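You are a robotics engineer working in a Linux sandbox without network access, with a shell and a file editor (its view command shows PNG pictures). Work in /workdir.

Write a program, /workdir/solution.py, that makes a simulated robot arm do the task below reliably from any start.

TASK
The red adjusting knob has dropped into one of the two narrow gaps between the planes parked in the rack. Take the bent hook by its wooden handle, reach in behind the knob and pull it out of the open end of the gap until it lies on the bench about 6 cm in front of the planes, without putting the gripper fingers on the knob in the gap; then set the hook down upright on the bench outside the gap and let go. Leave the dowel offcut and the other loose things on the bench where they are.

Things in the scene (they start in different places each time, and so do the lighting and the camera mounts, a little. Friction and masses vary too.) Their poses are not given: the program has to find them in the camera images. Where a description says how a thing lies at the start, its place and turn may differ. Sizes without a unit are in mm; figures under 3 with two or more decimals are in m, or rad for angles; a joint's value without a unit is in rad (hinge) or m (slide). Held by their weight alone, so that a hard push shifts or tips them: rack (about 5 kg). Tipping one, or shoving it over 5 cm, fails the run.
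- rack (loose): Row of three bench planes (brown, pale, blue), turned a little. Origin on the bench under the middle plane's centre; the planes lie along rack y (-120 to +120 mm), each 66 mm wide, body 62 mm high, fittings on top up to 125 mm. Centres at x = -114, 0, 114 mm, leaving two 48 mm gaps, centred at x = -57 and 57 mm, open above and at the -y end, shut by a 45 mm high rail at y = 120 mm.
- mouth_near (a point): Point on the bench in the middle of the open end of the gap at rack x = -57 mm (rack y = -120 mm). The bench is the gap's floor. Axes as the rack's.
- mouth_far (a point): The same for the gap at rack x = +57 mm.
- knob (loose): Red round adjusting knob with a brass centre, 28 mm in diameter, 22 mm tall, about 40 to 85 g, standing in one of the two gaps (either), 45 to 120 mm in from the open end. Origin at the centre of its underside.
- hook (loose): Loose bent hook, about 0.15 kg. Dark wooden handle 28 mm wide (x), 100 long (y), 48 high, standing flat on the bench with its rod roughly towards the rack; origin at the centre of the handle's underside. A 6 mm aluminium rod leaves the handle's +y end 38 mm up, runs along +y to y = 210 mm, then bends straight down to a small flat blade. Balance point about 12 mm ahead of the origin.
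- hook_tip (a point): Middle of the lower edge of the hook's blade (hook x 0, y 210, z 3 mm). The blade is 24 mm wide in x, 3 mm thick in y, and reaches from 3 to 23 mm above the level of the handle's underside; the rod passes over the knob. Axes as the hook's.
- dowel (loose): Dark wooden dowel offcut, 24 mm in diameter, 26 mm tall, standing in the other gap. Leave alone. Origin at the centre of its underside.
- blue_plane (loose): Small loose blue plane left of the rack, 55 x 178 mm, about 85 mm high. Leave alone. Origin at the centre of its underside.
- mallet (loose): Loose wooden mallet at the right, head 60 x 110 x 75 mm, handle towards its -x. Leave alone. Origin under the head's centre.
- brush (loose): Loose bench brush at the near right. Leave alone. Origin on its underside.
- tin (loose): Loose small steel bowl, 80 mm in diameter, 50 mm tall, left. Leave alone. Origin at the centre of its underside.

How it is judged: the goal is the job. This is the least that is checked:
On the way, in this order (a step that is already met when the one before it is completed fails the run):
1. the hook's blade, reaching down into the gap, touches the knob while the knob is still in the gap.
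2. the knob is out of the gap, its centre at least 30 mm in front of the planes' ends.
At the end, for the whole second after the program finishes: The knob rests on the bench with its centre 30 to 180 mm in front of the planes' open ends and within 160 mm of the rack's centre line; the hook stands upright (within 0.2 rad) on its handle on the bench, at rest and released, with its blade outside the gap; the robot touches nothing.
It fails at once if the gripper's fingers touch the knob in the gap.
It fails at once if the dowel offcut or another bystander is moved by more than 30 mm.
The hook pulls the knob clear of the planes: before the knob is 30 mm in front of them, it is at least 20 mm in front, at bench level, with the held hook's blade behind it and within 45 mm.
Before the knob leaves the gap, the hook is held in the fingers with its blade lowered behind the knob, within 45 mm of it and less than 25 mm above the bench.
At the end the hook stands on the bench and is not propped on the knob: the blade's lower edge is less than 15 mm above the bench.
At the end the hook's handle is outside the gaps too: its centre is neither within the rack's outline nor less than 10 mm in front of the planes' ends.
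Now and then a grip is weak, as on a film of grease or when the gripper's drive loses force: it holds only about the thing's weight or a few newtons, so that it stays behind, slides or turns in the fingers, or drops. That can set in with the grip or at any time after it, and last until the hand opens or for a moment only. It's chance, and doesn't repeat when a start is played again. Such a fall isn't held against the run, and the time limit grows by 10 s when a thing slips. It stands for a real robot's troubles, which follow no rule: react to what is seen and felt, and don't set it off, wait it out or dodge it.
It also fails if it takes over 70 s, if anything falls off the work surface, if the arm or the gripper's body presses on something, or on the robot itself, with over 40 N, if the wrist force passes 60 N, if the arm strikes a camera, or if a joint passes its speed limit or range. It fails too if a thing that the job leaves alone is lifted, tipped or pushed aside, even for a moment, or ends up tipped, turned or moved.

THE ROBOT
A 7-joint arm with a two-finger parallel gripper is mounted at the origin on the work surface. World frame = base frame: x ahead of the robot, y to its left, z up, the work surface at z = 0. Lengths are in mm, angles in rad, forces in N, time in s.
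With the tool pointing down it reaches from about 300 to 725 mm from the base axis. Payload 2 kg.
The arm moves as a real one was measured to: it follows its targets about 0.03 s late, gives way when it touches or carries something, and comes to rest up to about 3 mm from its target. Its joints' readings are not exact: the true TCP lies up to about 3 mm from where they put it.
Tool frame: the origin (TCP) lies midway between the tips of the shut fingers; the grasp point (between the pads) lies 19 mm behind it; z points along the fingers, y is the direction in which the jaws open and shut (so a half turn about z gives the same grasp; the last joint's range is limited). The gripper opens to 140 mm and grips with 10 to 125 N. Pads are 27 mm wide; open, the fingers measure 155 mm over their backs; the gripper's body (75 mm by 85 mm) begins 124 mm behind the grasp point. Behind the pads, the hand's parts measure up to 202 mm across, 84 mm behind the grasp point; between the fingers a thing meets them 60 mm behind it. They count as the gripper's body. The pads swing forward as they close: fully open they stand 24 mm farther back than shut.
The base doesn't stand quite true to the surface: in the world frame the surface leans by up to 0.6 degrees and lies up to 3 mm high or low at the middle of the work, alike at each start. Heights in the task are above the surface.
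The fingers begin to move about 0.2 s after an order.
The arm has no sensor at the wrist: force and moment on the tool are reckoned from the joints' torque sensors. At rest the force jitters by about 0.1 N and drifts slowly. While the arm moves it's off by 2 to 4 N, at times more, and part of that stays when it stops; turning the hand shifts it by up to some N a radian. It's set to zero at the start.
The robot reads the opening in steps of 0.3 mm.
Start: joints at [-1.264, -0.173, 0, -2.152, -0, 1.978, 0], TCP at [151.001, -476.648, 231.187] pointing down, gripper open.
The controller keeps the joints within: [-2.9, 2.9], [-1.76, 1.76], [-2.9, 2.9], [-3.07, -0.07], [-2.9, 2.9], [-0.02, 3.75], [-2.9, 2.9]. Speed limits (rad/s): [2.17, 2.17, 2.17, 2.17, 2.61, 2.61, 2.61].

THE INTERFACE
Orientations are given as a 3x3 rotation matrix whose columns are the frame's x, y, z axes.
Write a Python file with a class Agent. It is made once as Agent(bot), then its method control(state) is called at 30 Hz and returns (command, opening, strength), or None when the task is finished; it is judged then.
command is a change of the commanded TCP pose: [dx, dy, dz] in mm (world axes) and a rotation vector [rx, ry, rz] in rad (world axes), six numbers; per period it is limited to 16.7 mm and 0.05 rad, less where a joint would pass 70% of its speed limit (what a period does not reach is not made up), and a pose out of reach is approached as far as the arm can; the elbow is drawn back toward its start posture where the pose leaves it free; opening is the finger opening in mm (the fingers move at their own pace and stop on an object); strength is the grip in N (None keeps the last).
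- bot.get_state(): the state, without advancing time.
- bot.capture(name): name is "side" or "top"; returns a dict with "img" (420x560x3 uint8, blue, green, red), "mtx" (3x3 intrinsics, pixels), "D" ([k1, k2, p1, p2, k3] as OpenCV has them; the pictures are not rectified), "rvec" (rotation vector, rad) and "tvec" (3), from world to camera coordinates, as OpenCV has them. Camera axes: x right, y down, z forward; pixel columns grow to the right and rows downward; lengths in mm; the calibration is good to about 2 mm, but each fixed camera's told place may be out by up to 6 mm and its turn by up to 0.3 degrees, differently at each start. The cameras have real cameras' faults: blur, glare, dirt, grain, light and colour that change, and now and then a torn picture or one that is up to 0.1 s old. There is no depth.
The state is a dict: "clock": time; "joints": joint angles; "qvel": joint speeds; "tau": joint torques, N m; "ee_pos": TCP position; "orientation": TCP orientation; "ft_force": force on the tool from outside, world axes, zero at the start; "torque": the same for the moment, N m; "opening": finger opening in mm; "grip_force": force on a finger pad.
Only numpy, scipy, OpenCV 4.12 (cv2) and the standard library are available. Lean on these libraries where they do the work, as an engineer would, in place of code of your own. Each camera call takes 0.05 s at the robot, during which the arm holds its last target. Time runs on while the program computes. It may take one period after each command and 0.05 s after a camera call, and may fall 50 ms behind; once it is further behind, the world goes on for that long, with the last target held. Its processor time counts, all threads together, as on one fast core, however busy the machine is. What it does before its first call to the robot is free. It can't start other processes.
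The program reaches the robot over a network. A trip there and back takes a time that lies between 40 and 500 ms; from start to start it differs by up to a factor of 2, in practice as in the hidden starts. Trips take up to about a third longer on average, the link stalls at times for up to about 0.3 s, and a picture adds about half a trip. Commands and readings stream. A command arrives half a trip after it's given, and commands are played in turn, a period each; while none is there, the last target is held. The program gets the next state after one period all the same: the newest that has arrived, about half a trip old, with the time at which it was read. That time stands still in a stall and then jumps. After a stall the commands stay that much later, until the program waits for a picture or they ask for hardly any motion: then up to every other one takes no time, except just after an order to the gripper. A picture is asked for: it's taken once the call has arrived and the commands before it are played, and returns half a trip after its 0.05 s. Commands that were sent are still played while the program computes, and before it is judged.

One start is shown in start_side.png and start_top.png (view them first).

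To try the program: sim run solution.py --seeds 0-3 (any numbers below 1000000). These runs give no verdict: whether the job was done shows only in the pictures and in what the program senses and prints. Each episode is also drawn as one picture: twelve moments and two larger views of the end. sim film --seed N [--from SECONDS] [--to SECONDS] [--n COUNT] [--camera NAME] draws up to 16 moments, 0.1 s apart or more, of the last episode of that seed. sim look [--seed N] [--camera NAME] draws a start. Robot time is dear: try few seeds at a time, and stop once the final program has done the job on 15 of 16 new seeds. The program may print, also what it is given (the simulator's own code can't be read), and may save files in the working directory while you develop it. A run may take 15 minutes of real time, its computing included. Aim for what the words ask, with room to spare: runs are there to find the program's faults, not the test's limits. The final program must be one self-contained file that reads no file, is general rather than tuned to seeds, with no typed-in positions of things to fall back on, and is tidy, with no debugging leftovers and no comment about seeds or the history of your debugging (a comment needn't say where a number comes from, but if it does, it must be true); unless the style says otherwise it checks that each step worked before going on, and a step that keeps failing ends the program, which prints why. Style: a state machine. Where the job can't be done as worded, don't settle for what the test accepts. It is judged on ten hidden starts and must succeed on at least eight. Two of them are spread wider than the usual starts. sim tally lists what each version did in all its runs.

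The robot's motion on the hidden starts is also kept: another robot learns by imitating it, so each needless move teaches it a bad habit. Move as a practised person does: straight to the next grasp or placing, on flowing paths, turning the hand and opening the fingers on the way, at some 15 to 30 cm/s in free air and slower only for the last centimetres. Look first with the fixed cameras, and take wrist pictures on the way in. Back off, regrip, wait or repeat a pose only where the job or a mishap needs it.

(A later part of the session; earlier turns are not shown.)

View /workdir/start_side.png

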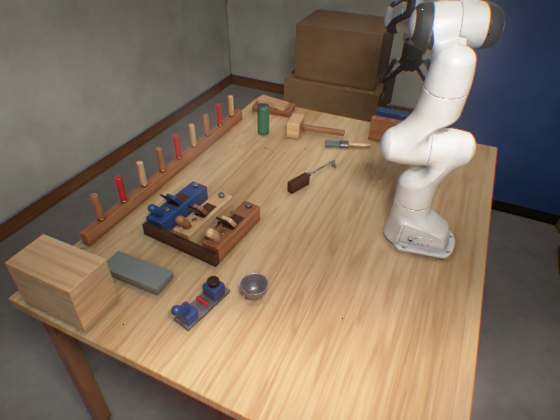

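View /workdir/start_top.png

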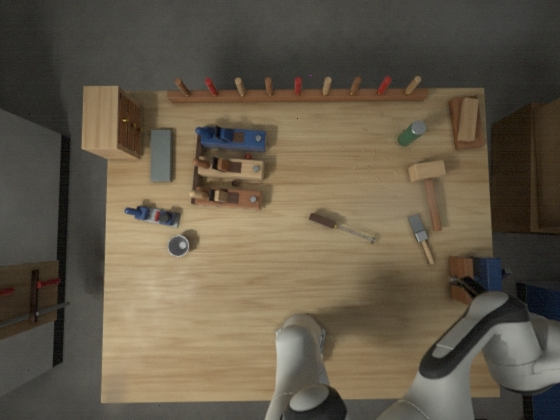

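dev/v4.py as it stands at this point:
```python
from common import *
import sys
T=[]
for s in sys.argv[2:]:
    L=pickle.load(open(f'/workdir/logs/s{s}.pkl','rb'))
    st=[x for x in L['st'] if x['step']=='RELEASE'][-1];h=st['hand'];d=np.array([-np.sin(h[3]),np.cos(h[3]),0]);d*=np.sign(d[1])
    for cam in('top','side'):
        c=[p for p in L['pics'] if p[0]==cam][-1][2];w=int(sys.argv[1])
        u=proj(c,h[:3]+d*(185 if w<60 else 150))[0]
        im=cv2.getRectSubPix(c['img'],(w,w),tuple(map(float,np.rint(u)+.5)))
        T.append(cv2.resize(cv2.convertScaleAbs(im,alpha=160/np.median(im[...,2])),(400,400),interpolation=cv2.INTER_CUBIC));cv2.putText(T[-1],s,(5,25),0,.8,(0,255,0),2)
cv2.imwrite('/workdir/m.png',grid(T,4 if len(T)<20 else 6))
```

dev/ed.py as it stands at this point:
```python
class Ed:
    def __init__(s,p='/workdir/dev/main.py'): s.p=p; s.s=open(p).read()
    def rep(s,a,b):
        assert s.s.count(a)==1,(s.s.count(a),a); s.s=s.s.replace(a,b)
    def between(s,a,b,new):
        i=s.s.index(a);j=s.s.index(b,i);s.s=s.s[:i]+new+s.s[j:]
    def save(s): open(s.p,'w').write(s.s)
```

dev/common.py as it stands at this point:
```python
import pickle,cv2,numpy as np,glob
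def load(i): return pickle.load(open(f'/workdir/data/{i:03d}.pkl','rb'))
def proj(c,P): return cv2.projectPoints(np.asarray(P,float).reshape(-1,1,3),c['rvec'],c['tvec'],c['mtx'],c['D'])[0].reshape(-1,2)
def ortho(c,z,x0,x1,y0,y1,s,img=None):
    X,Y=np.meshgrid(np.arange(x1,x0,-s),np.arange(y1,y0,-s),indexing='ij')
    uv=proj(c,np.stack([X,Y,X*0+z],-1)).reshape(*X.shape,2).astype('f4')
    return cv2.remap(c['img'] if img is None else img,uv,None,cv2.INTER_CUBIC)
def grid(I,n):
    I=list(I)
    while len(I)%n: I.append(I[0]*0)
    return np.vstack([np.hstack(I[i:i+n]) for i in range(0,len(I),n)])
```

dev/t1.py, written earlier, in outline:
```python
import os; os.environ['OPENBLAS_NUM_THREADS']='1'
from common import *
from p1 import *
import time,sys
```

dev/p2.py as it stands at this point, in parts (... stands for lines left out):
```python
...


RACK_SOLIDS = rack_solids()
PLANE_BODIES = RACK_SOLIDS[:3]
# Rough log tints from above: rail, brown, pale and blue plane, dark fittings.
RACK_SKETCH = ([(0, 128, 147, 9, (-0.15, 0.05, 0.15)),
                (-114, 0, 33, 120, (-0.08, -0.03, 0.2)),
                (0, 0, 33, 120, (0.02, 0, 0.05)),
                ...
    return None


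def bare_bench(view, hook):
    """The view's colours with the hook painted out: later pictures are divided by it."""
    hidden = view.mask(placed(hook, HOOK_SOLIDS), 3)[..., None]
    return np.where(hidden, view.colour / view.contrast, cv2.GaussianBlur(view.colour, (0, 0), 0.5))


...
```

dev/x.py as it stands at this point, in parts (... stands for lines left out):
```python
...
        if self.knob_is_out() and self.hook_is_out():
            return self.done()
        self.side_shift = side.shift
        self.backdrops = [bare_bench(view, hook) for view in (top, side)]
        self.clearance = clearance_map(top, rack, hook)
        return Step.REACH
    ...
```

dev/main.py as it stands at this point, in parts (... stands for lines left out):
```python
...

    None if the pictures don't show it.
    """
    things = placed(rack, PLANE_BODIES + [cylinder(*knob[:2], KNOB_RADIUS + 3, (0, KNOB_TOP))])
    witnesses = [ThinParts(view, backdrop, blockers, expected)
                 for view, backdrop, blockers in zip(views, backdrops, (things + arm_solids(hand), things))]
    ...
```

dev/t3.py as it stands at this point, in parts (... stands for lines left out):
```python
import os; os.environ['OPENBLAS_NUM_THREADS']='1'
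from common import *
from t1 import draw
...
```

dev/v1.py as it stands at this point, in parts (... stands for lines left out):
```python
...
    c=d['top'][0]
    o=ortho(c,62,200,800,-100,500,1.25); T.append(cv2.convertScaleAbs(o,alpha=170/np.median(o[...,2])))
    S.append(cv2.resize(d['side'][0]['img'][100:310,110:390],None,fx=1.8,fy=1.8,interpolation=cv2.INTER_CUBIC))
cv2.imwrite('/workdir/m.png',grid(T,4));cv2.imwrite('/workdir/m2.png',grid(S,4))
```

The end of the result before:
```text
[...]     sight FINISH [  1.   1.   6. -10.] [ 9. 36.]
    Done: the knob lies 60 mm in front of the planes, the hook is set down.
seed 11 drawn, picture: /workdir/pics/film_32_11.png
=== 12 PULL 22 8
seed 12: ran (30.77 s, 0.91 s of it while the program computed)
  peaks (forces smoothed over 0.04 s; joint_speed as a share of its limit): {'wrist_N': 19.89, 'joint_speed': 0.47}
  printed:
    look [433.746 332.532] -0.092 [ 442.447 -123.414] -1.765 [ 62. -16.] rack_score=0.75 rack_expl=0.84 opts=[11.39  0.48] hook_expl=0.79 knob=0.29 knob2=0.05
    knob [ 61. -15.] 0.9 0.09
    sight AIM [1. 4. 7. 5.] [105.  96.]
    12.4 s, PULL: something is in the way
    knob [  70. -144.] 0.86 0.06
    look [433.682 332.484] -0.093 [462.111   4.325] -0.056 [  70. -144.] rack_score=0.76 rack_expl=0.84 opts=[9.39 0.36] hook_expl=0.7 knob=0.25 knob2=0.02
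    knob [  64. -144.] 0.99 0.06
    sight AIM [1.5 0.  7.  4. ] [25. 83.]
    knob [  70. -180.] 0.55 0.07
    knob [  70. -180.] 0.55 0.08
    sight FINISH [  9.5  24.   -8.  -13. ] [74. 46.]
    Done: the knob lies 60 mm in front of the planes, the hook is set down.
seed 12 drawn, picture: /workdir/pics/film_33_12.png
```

```bash
cd /workdir; python3 dev/v4.py 90 7 10 11 12
```

View /workdir/m.png

View /workdir/pics/film_33_12.png

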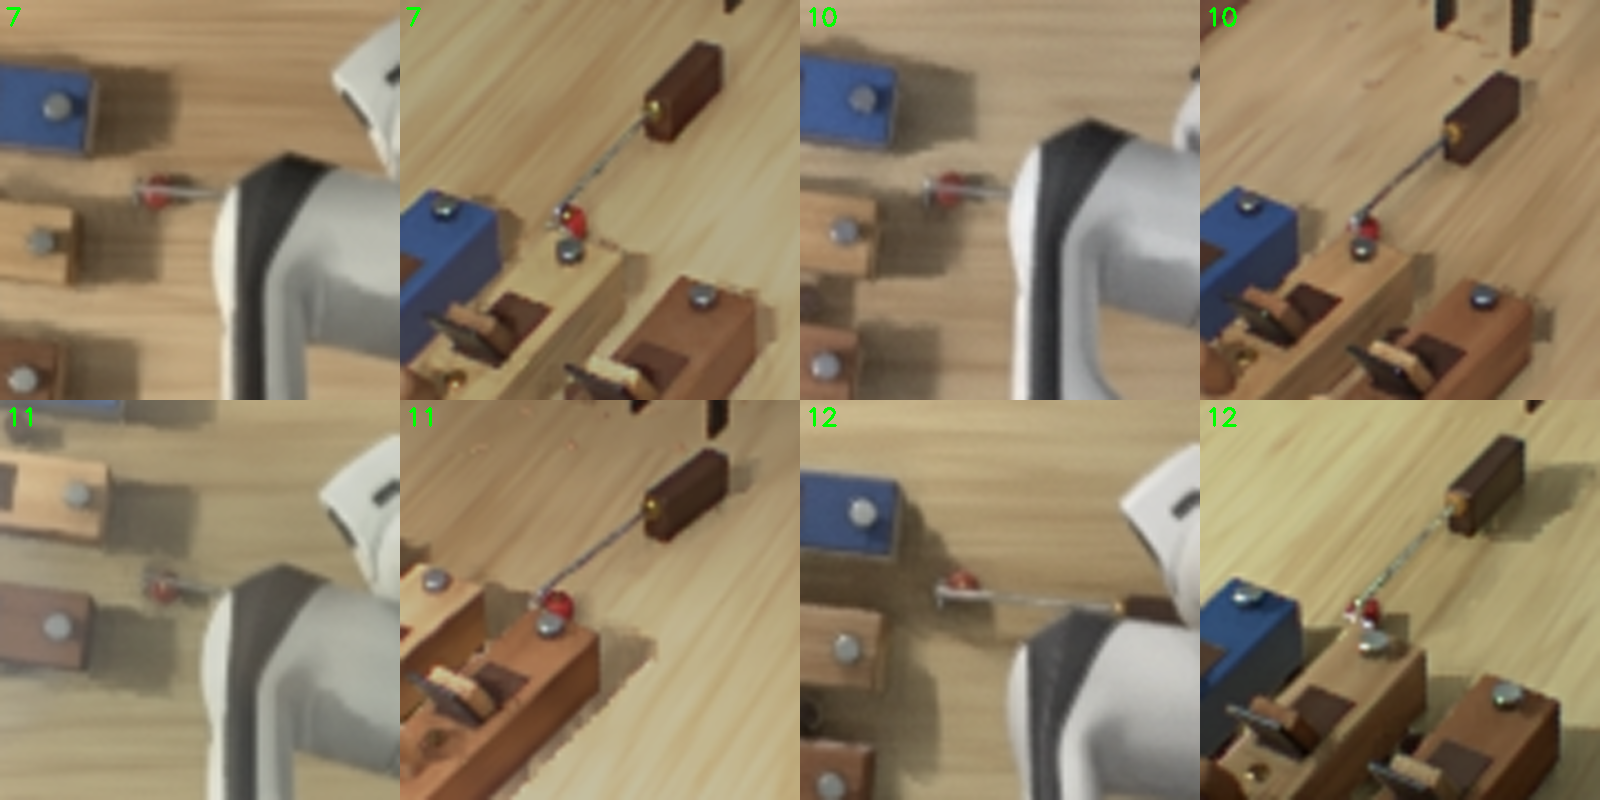

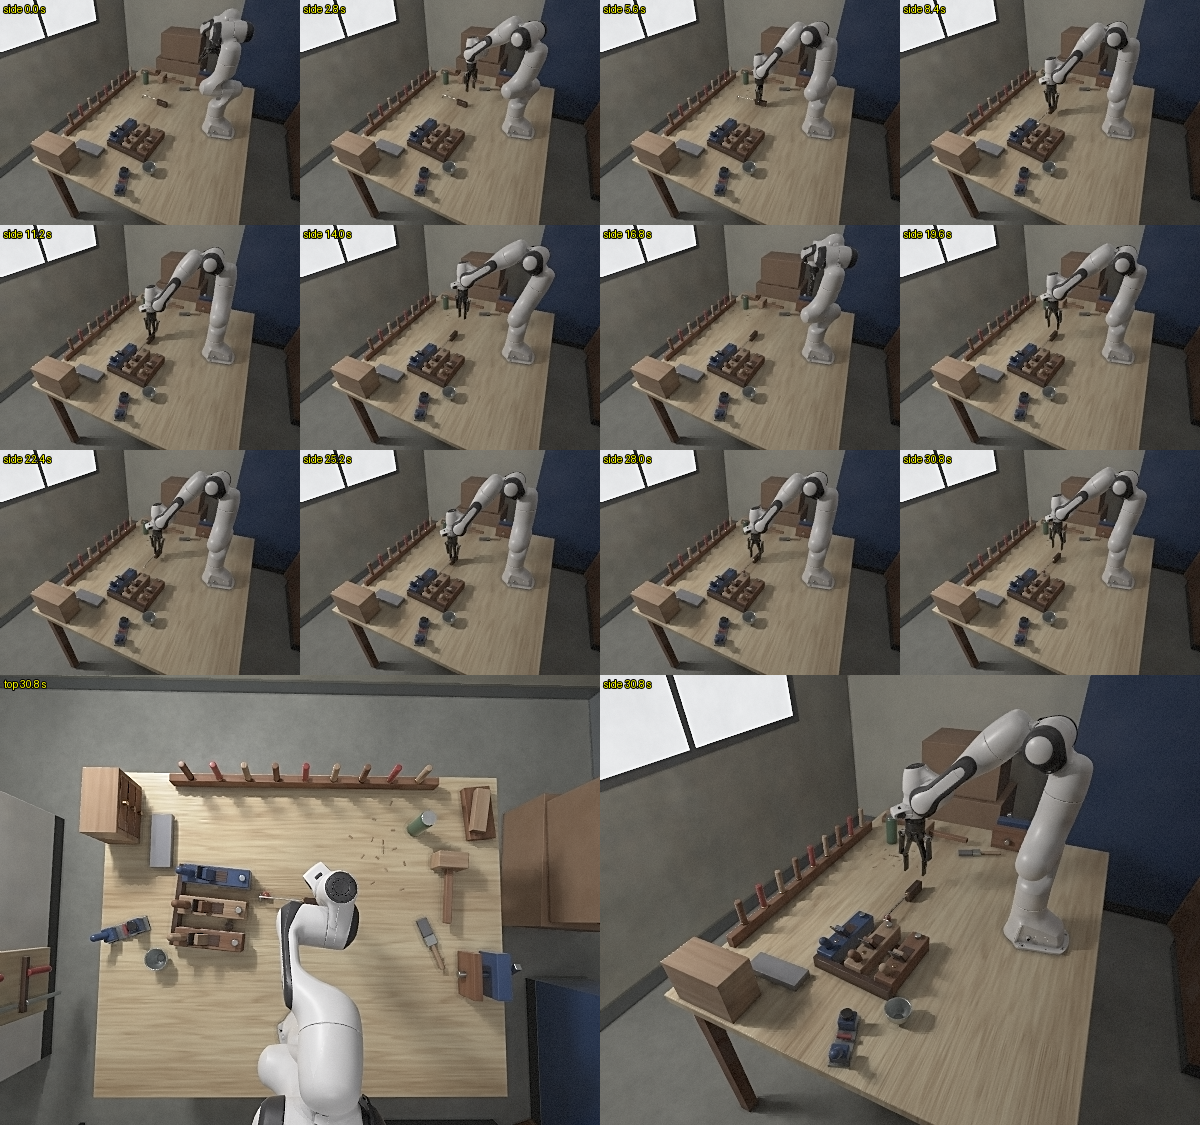

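```bash
cd /workdir/dev; python3 - <<'E'
from ed import Ed
e=Ed()
e.between("def bare_bench","    return np.where(hidden",'''def bare_bench(view, solids):
    """The view's colours with the solids painted out: later pictures are divided by it."""
    hidden = view.mask(solids, 3)[..., None]
''')
e.rep("        self.backdrops = [bare_bench(view, hook) for view in (top, side)]","        movable = placed(hook, HOOK_SOLIDS) + placed(rack, [KNOB + self.knob])\n        self.backdrops = [bare_bench(view, movable) for view in (top, side)]")
e.rep("[cylinder(*knob[:2], KNOB_RADIUS + 3, (0, KNOB_TOP))]","[KNOB + knob]")
e.rep("PLANE_BODIES = RACK_SOLIDS[:3]\n","PLANE_BODIES = RACK_SOLIDS[:3]\nKNOB = cylinder(0, 0, KNOB_RADIUS + 3, (0, KNOB_TOP))      # with a margin\n")
e.save()
E
cd ..; mkdir -p looks; time (for s in $(seq 100 159); do for c in top side; do p=$(sim look --seed $s --camera $c | awk '{print $2}'); mv $p looks/${s}_$c.png; done; done)
cat > dev/t5.py <<'E'
import os; os.environ['OPENBLAS_NUM_THREADS']='1'
from common import *
from t1 import draw
from main import *
import sys
sift=cv2.SIFT_create(contrastThreshold=.01)
def feat(im):
    g=cv2.GaussianBlur(im[...,1].astype('f4'),(0,0),.8)+3;g=np.clip(128+250*np.log(g/cv2.GaussianBlur(g,(0,0),12)),0,255).astype('u1');return sift.detectAndCompute(g,None)
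ref=load(3);R={c:feat(ref[c][0]['img']) for c in('top','side')}
def shot(s,c):
    im=cv2.imread(f'/workdir/looks/{s}_{c}.png');k,d=feat(im);r=ref[c][0]
    m=[a for a,b in cv2.BFMatcher().knnMatch(R[c][1],d,k=2) if a.distance<.85*b.distance]
    p=np.array([R[c][0][a.queryIdx].pt for a in m]);q=np.array([k[a.trainIdx].pt for a in m])
    Rm=cv2.Rodrigues(r['rvec'])[0];C=-Rm.T@r['tvec'];ray=np.c_[cv2.undistortPoints(p[:,None],r['mtx'],r['D'])[:,0],np.ones(len(p))]@Rm
    X=C-ray*C[2]/ray[:,2:];ok=(abs(X[:,1])<800)&(X[:,0]>-260)&(X[:,0]<920)&(np.linalg.norm(p-q,axis=1)<50)
    _,rv,tv,inl=cv2.solvePnPRansac(X[ok],q[ok],r['mtx'],r['D'],r['rvec'].copy(),r['tvec'].copy(),True,2000,1.5)
    return dict(r,img=im,rvec=rv.ravel(),tvec=tv.ravel())
T=[]
for s in range(int(sys.argv[1]),int(sys.argv[2])):
    f=f'/workdir/looks/{s}.pkl'
    if not os.path.exists(f): pickle.dump([shot(s,c) for c in('top','side')],open(f,'wb'))
    top,side=map(View,pickle.load(open(f,'rb')));DBG.clear()
    rack=find_rack(top);sol=[]
    if rack is not None:
        align_side(side,rack);k,_=reddest_disc(top,rack,gap_spots(-57,57));h=find_hook(top,side,rack)
        sol=placed(rack,RACK_SOLIDS[3:6]+[cylinder(*k[:2],20,[18])])
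        if h is not None:
            sw=plan_sweep(h,rack@pose(k[0],-375),rack,clearance_map(top,rack,h));y=choose_hand_yaw(sw,.306)
            sol+=placed(h,[HANDLE*(1.6,1.1,1)])+[to_world(on_bench(p),[(0,-50,0),(0,210,0)]) for p in sw[4::4]]
            DBG['clr']=min(rack_distance(rack,to_world(on_bench(p),HOOK_OUTLINE)).min() for p in sw);r=np.hypot(*sw[:,:2].T);DBG['r']=np.round([r.min(),r.max()]);DBG['q7']=abs(wrist_angle(*(sw+(0,0,y-sw[0,2])).T)).max()
        print(s,rack[:2,3].round(),round(yaw_of(rack),2),k[:2],side.shift.round(),'NOHOOK' if h is None else '',end=' ')
    else: print(s,'NORACK',end=' ')
    print(*[f'{a[:6]}={np.round(b,2)!s}' for a,b in DBG.items()])
    T.append(draw(top,sol,np.array([520,-20,0.]),np.array((130,62)),1.5));cv2.putText(T[-1],str(s),(5,20),0,.6,(0,0,255),2)
cv2.imwrite('/workdir/m.png',grid(T[:30],5));cv2.imwrite('/workdir/m2.png',grid(T[-30:],5))
E
python3 dev/t5.py 100 160
```

View /workdir/m.png

View /workdir/m2.png

```text
100 [557. 149.] -0.12 [-52. -28.] [1. 5.]  rack_s=0.83 rack_e=0.86 knob=0.29 knob2=0.07 opts=[11.7  0.6] hook_e=0.8 clr=38.61 r=[501. 528.] q7=1.86
101 [602. 112.] 0.04 [ 62. -61.] [4. 2.]  rack_s=0.83 rack_e=0.84 knob=0.36 knob2=0.05 opts=[4.58 0.22] hook_e=0.76 clr=32.66 r=[560. 728.] q7=1.42
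102 [561. 269.] -0.07 [ 59. -62.] [4. 4.]  rack_s=0.83 rack_e=0.87 knob=0.26 knob2=0.01 opts=[5.63 0.07] hook_e=0.84 clr=45.0 r=[585. 604.] q7=1.91
103 [ 627. -449.] 0.66 [-64.  70.] [ 1. -5.]  rack_s=0.45 rack_e=0.68 knob=0.02 knob2=0.0 opts=[2.01 1.03] hook_e=0.62 clr=-106.74 r=[ 559. 1125.] q7=1.22
104 [526. 192.] -0.14 [-46. -31.] [ 1. -6.]  rack_s=0.72 rack_e=0.66 knob=0.3 knob2=0.09 opts=[8.56 0.17] hook_e=0.79 clr=45.0 r=[463. 582.] q7=1.46
105 [588. 310.] -0.01 [ 57. -57.] [2. 3.]  rack_s=0.78 rack_e=0.81 knob=0.34 knob2=0.0 opts=[2.62 0.03] hook_e=0.82 clr=45.0 r=[604. 646.] q7=1.48
106 [535. 201.] 0.14 [-45. -73.] [ 9. -7.]  rack_s=0.7 rack_e=0.81 knob=0.36 knob2=0.08 opts=[0.44 0.  ] hook_e=0.77 clr=30.17 r=[326. 571.] q7=1.46
107 [516. 158.] 0.07 [ 52. -18.] [2. 3.]  rack_s=0.8 rack_e=0.86 knob=0.33 knob2=0.09 opts=[14.71  0.03] hook_e=0.8 clr=45.0 r=[457. 632.] q7=1.68
108 [570. 153.] -0.04 [ 59. -39.] [-0.  1.]  rack_s=0.8 rack_e=0.78 knob=0.32 knob2=0.04 opts=[13.23  0.12] hook_e=0.83 clr=45.0 r=[525. 655.] q7=2.2
109 [728. 194.] -0.15 [-63. -62.] [ 2. -1.]  rack_s=0.77 rack_e=0.78 knob=0.29 knob2=0.01 opts=[0.19 0.03] hook_e=0.69 clr=45.0 r=[586. 633.] q7=1.69
110 [599. 297.] -0.02 [-59. -15.] [8. 4.]  rack_s=0.72 rack_e=0.73 knob=0.27 knob2=0.04 opts=[9.67 0.06] hook_e=0.82 clr=45.0 r=[538. 642.] q7=1.45
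111 [583. 125.] 0.05 [-54. -70.] [2. 2.]  rack_s=0.78 rack_e=0.8 knob=0.37 knob2=0.08 opts=[2.28 0.22] hook_e=0.62 clr=45.0 r=[472. 604.] q7=2.05
112 [482. 249.] -0.15 [-64. -41.] [-2.  0.]  rack_s=0.77 rack_e=0.82 knob=0.22 knob2=0.05 opts=[4.91 1.27] hook_e=0.79 clr=45.0 r=[380. 640.] q7=1.61
113 [583. 297.] 0.02 [ 54. -29.] [-0.  4.]  rack_s=0.77 rack_e=0.74 knob=0.26 knob2=0.05 opts=[0.7  0.58] hook_e=0.67 clr=45.0 r=[479. 651.] q7=1.71
114 [565.  54.] 0.04 [-57. -28.] [3. 7.]  rack_s=0.78 rack_e=0.87 knob=0.33 knob2=0.14 opts=[11.78  0.06] hook_e=0.77 clr=45.0 r=[498. 626.] q7=2.17
115 [603. 156.] 0.09 [ 54. -46.] [5. 4.]  rack_s=0.78 rack_e=0.77 knob=0.26 knob2=0.03 opts=[3.15 0.06] hook_e=0.54 clr=45.0 r=[505. 722.] q7=1.96
116 NORACK rack_s=0.68 rack_e=0.54
117 [606.  82.] -0.04 [ 59. -43.] [-2.  0.]  rack_s=0.81 rack_e=0.76 knob=0.3 knob2=0.05 opts=[22.46  0.21] hook_e=0.81 clr=40.98 r=[677. 713.] q7=1.19
118 [622. 243.] -0.08 [ 57. -11.] [2. 3.]  rack_s=0.76 rack_e=0.79 knob=0.29 knob2=0.04 opts=[1.23 0.16] hook_e=0.66 clr=45.0 r=[446. 663.] q7=1.7
119 [625. 222.] -0.1 [-45. -78.] [-3.  6.]  rack_s=0.76 rack_e=0.72 knob=0.32 knob2=0.05 opts=[5.51 0.04] hook_e=0.79 clr=45.0 r=[561. 622.] q7=1.73
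120 [551. 131.] 0.04 [-55. -36.] [4. 1.]  rack_s=0.82 rack_e=0.84 knob=0.3 knob2=0.05 opts=[3.31 0.18] hook_e=0.62 clr=45.0 r=[455. 568.] q7=2.06
121 [490. 297.] 0.02 [ 52. -77.] [3. 4.]  rack_s=0.81 rack_e=0.82 knob=0.37 knob2=0.06 opts=[4.73 0.26] hook_e=0.75 clr=45.0 r=[480. 581.] q7=1.41
122 [560. 154.] -0.11 [-53. -41.] [4. 1.]  rack_s=0.8 rack_e=0.82 knob=0.34 knob2=0.01 opts=[12.27  0.19] hook_e=0.85 clr=45.0 r=[490. 514.] q7=2.34
123 [567. 159.] -0.11 [ 56. -11.] [8. 2.]  rack_s=0.71 rack_e=0.73 knob=0.38 knob2=0.05 opts=[2.02 0.02] hook_e=0.68 clr=34.29 r=[501. 621.] q7=2.35
124 [674. 196.] 0.02 [-45. -11.] [ 8. -9.]  rack_s=0.78 rack_e=0.69 knob=0.27 knob2=0.04 opts=[0.62 0.03] hook_e=0.75 clr=45.0 r=[663. 676.] q7=1.27
125 [555. 330.] -0.13 [ 54. -70.] [-1. -0.]  rack_s=0.71 rack_e=0.85 knob=0.21 knob2=0.0 opts=[6.49 0.03] hook_e=0.8 clr=45.0 r=[561. 642.] q7=1.62
126 [539. 287.] 0.14 [-62. -69.] [1. 1.]  rack_s=0.79 rack_e=0.79 knob=0.29 knob2=0.07 opts=[3.22 0.14] hook_e=0.82 clr=45.0 r=[539. 702.] q7=1.25
127 [604. 322.] 0.16 [-61. -30.] [  6. -10.]  rack_s=0.72 rack_e=0.86 knob=0.19 knob2=0.03 opts=[0.98 0.19] hook_e=0.79 clr=45.0 r=[607. 689.] q7=1.31
128 [500. 267.] -0.02 [-65. -32.] [1. 2.]  rack_s=0.8 rack_e=0.84 knob=0.26 knob2=0.08 opts=[3.87 0.08] hook_e=0.74 clr=45.0 r=[439. 490.] q7=1.79
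129 [508. 204.] 0.04 [ 66. -62.] [6. 5.]  rack_s=0.61 rack_e=0.66 knob=0.36 knob2=0.04 opts=[5.93 0.08] hook_e=0.71 clr=45.0 r=[547. 612.] q7=1.83
130 [645. 245.] -0.03 [-57. -45.] [3. 3.]  rack_s=0.78 rack_e=0.76 knob=0.31 knob2=0.07 opts=[0.84 0.05] hook_e=0.63 clr=44.37 r=[443. 591.] q7=1.76
131 [566. 175.] -0.13 [-45. -17.] [-6.  6.]  rack_s=0.73 rack_e=0.63 knob=0.33 knob2=0.06 opts=[6.93 0.92] hook_e=0.66 clr=42.83 r=[512. 543.] q7=1.31
132 [543. 337.] 0.11 [-60. -31.] [10. -1.]  rack_s=0.76 rack_e=0.82 knob=0.25 knob2=0.05 opts=[4.96 0.26] hook_e=0.83 clr=45.0 r=[525. 645.] q7=1.38
133 [573. 148.] 0.01 [ 57. -35.] [2. 4.]  rack_s=0.84 rack_e=0.79 knob=0.35 knob2=0.03 opts=[20.2   0.11] hook_e=0.81 clr=45.0 r=[635. 673.] q7=1.22
134 [522. 323.] 0.09 [-58. -22.] [ 7. -1.]  rack_s=0.77 rack_e=0.78 knob=0.27 knob2=0.07 opts=[3.37 0.09] hook_e=0.54 clr=45.0 r=[480. 501.] q7=1.77
135 [244. 509.] -0.44 [ -69. -134.] [  4. -10.]  rack_s=0.64 rack_e=0.67 knob=0.0 knob2=0.0 opts=[0.37 0.14] hook_e=0.75 clr=45.0 r=[138. 642.] q7=1.61
136 [490. 204.] -0.04 [ 52. -16.] [4. 4.]  rack_s=0.83 rack_e=0.85 knob=0.35 knob2=0.04 opts=[4.06 0.03] hook_e=0.83 clr=45.0 r=[554. 605.] q7=1.29
137 [720. 145.] -0.02 [-66. -36.] [-5. -5.]  rack_s=0.78 rack_e=0.84 knob=0.2 knob2=0.02 opts=[0.29 0.  ] hook_e=0.76 clr=45.0 r=[684. 706.] q7=1.25
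138 [577. 173.] 0.16 [ 59. -32.] [-11.  -1.]  rack_s=0.79 rack_e=0.76 knob=0.29 knob2=0.05 opts=[0.22 0.1 ] hook_e=0.72 clr=45.0 r=[553. 720.] q7=1.15
139 [477. 265.] -0.13 [ 61. -21.] [3. 4.]  rack_s=0.82 rack_e=0.81 knob=0.32 knob2=0.03 opts=[3.13 0.  ] hook_e=0.74 clr=45.0 r=[503. 544.] q7=1.67
140 [710. 247.] -0.13 [-58. -35.] [-6. -5.]  rack_s=0.6 rack_e=0.81 knob=0.31 knob2=0.07 opts=[0.45 0.04] hook_e=0.79 clr=45.0 r=[613. 622.] q7=1.63
141 [516. 294.] -0.14 [ 54. -24.] [-1. -2.]  rack_s=0.78 rack_e=0.75 knob=0.34 knob2=0.05 opts=[0.53 0.17] hook_e=0.72 clr=45.0 r=[523. 567.] q7=1.55
142 [446. 284.] 0.15 [-47. -15.] [4. 0.]  rack_s=0.76 rack_e=0.85 knob=0.34 knob2=0.12 opts=[5.46 0.03] hook_e=0.73 clr=45.0 r=[464. 493.] q7=1.92
143 [551. 194.] 0.03 [ 55. -68.] [ 8. -9.]  rack_s=0.79 rack_e=0.81 knob=0.35 knob2=0.04 opts=[0.41 0.1 ] hook_e=0.79 clr=45.0 r=[632. 653.] q7=1.39
144 [617. 136.] -0.11 [ 65. -73.] [-5. -3.]  rack_s=0.68 rack_e=0.68 knob=0.34 knob2=0.06 opts=[1.46 0.05] hook_e=0.69 clr=44.16 r=[653. 686.] q7=1.32
145 [575. 140.] -0.09 [46. -3.] [6. 5.]  rack_s=0.81 rack_e=0.83 knob=0.31 knob2=0.04 opts=[7.69 0.  ] hook_e=0.78 clr=40.9 r=[593. 633.] q7=1.28
146 [604. 288.] -0.12 [ 49. -67.] [-0. -1.]  rack_s=0.79 rack_e=0.74 knob=0.3 knob2=0.03 opts=[0.44 0.05] hook_e=0.77 clr=45.0 r=[499. 616.] q7=1.59
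147 [572. 165.] 0.02 [-48. -59.] [-2.  3.]  rack_s=0.74 rack_e=0.77 knob=0.34 knob2=0.09 opts=[9.34 0.14] hook_e=0.81 clr=44.06 r=[517. 572.] q7=2.28
148 [623. 191.] 0.07 [ 64. -38.] [ 6. -3.]  rack_s=0.51 rack_e=0.65 knob=0.37 knob2=0.37 opts=[0.78 0.02] hook_e=0.61 clr=31.96 r=[454. 737.] q7=1.89
149 [564. 264.] -0.01 [ 55. -45.] [-5. -6.]  rack_s=0.76 rack_e=0.74 knob=0.3 knob2=0.04 opts=[0.95 0.7 ] hook_e=0.68 clr=45.0 r=[546. 627.] q7=1.4
150 [519. 327.] -0.08 [-51. -24.] [7. 5.]  rack_s=0.65 rack_e=0.7 knob=0.1 knob2=0.0 opts=[1.73 0.03] hook_e=0.68 clr=40.81 r=[441. 547.] q7=1.59
151 [648. 214.] 0.03 [-52. -39.] [-8.  9.]  rack_s=0.82 rack_e=0.83 knob=0.2 knob2=0.01 opts=[4.51 0.01] hook_e=0.85 clr=45.0 r=[630. 705.] q7=1.27
152 [568. 138.] -0.01 [-61. -17.] [9. 4.]  rack_s=0.8 rack_e=0.83 knob=0.34 knob2=0.06 opts=[6.69 0.02] hook_e=0.75 clr=44.64 r=[555. 704.] q7=1.37
153 [587.  90.] 0.11 [ 63. -79.] [7. 2.]  rack_s=0.73 rack_e=0.61 knob=0.18 knob2=0.02 opts=[0.32 0.02] hook_e=0.72 clr=29.72 r=[629. 744.] q7=1.08
154 [570. 231.] -0.1 [ 61. -64.] [15. -8.]  rack_s=0.8 rack_e=0.73 knob=0.38 knob2=0.06 opts=[0.74 0.12] hook_e=0.78 clr=45.0 r=[531. 612.] q7=1.72
155 [568. 140.] -0.1 [ 54. -49.] [  9. -12.]  rack_s=0.79 rack_e=0.81 knob=0.33 knob2=0.06 opts=[2.21 0.12] hook_e=0.75 clr=45.0 r=[544. 630.] q7=1.63
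156 [568. 146.] -0.13 [ 49. -69.] [6. 4.]  rack_s=0.74 rack_e=0.82 knob=0.26 knob2=0.0 opts=[3.02 0.01] hook_e=0.76 clr=45.0 r=[616. 722.] q7=1.31
157 [558. 288.] -0.09 [ 64. -30.] [1. 3.]  rack_s=0.76 rack_e=0.79 knob=0.3 knob2=0.07 opts=[0.47 0.17] hook_e=0.74 clr=45.0 r=[593. 622.] q7=1.63
158 [518. 221.] 0.05 [ 56. -18.] [-7.  0.]  rack_s=0.72 rack_e=0.76 knob=0.19 knob2=0.02 opts=[3.43 0.01] hook_e=0.72 clr=45.0 r=[464. 611.] q7=1.87
159 [559. 159.] -0.12 [ 59. -56.] [-4. -8.]  rack_s=0.82 rack_e=0.83 knob=0.31 knob2=0.06 opts=[0.37 0.02] hook_e=0.73 clr=45.0 r=[545. 614.] q7=1.82

real	3m39.657s
user	0m4.680s
sys	0m1.438s
```

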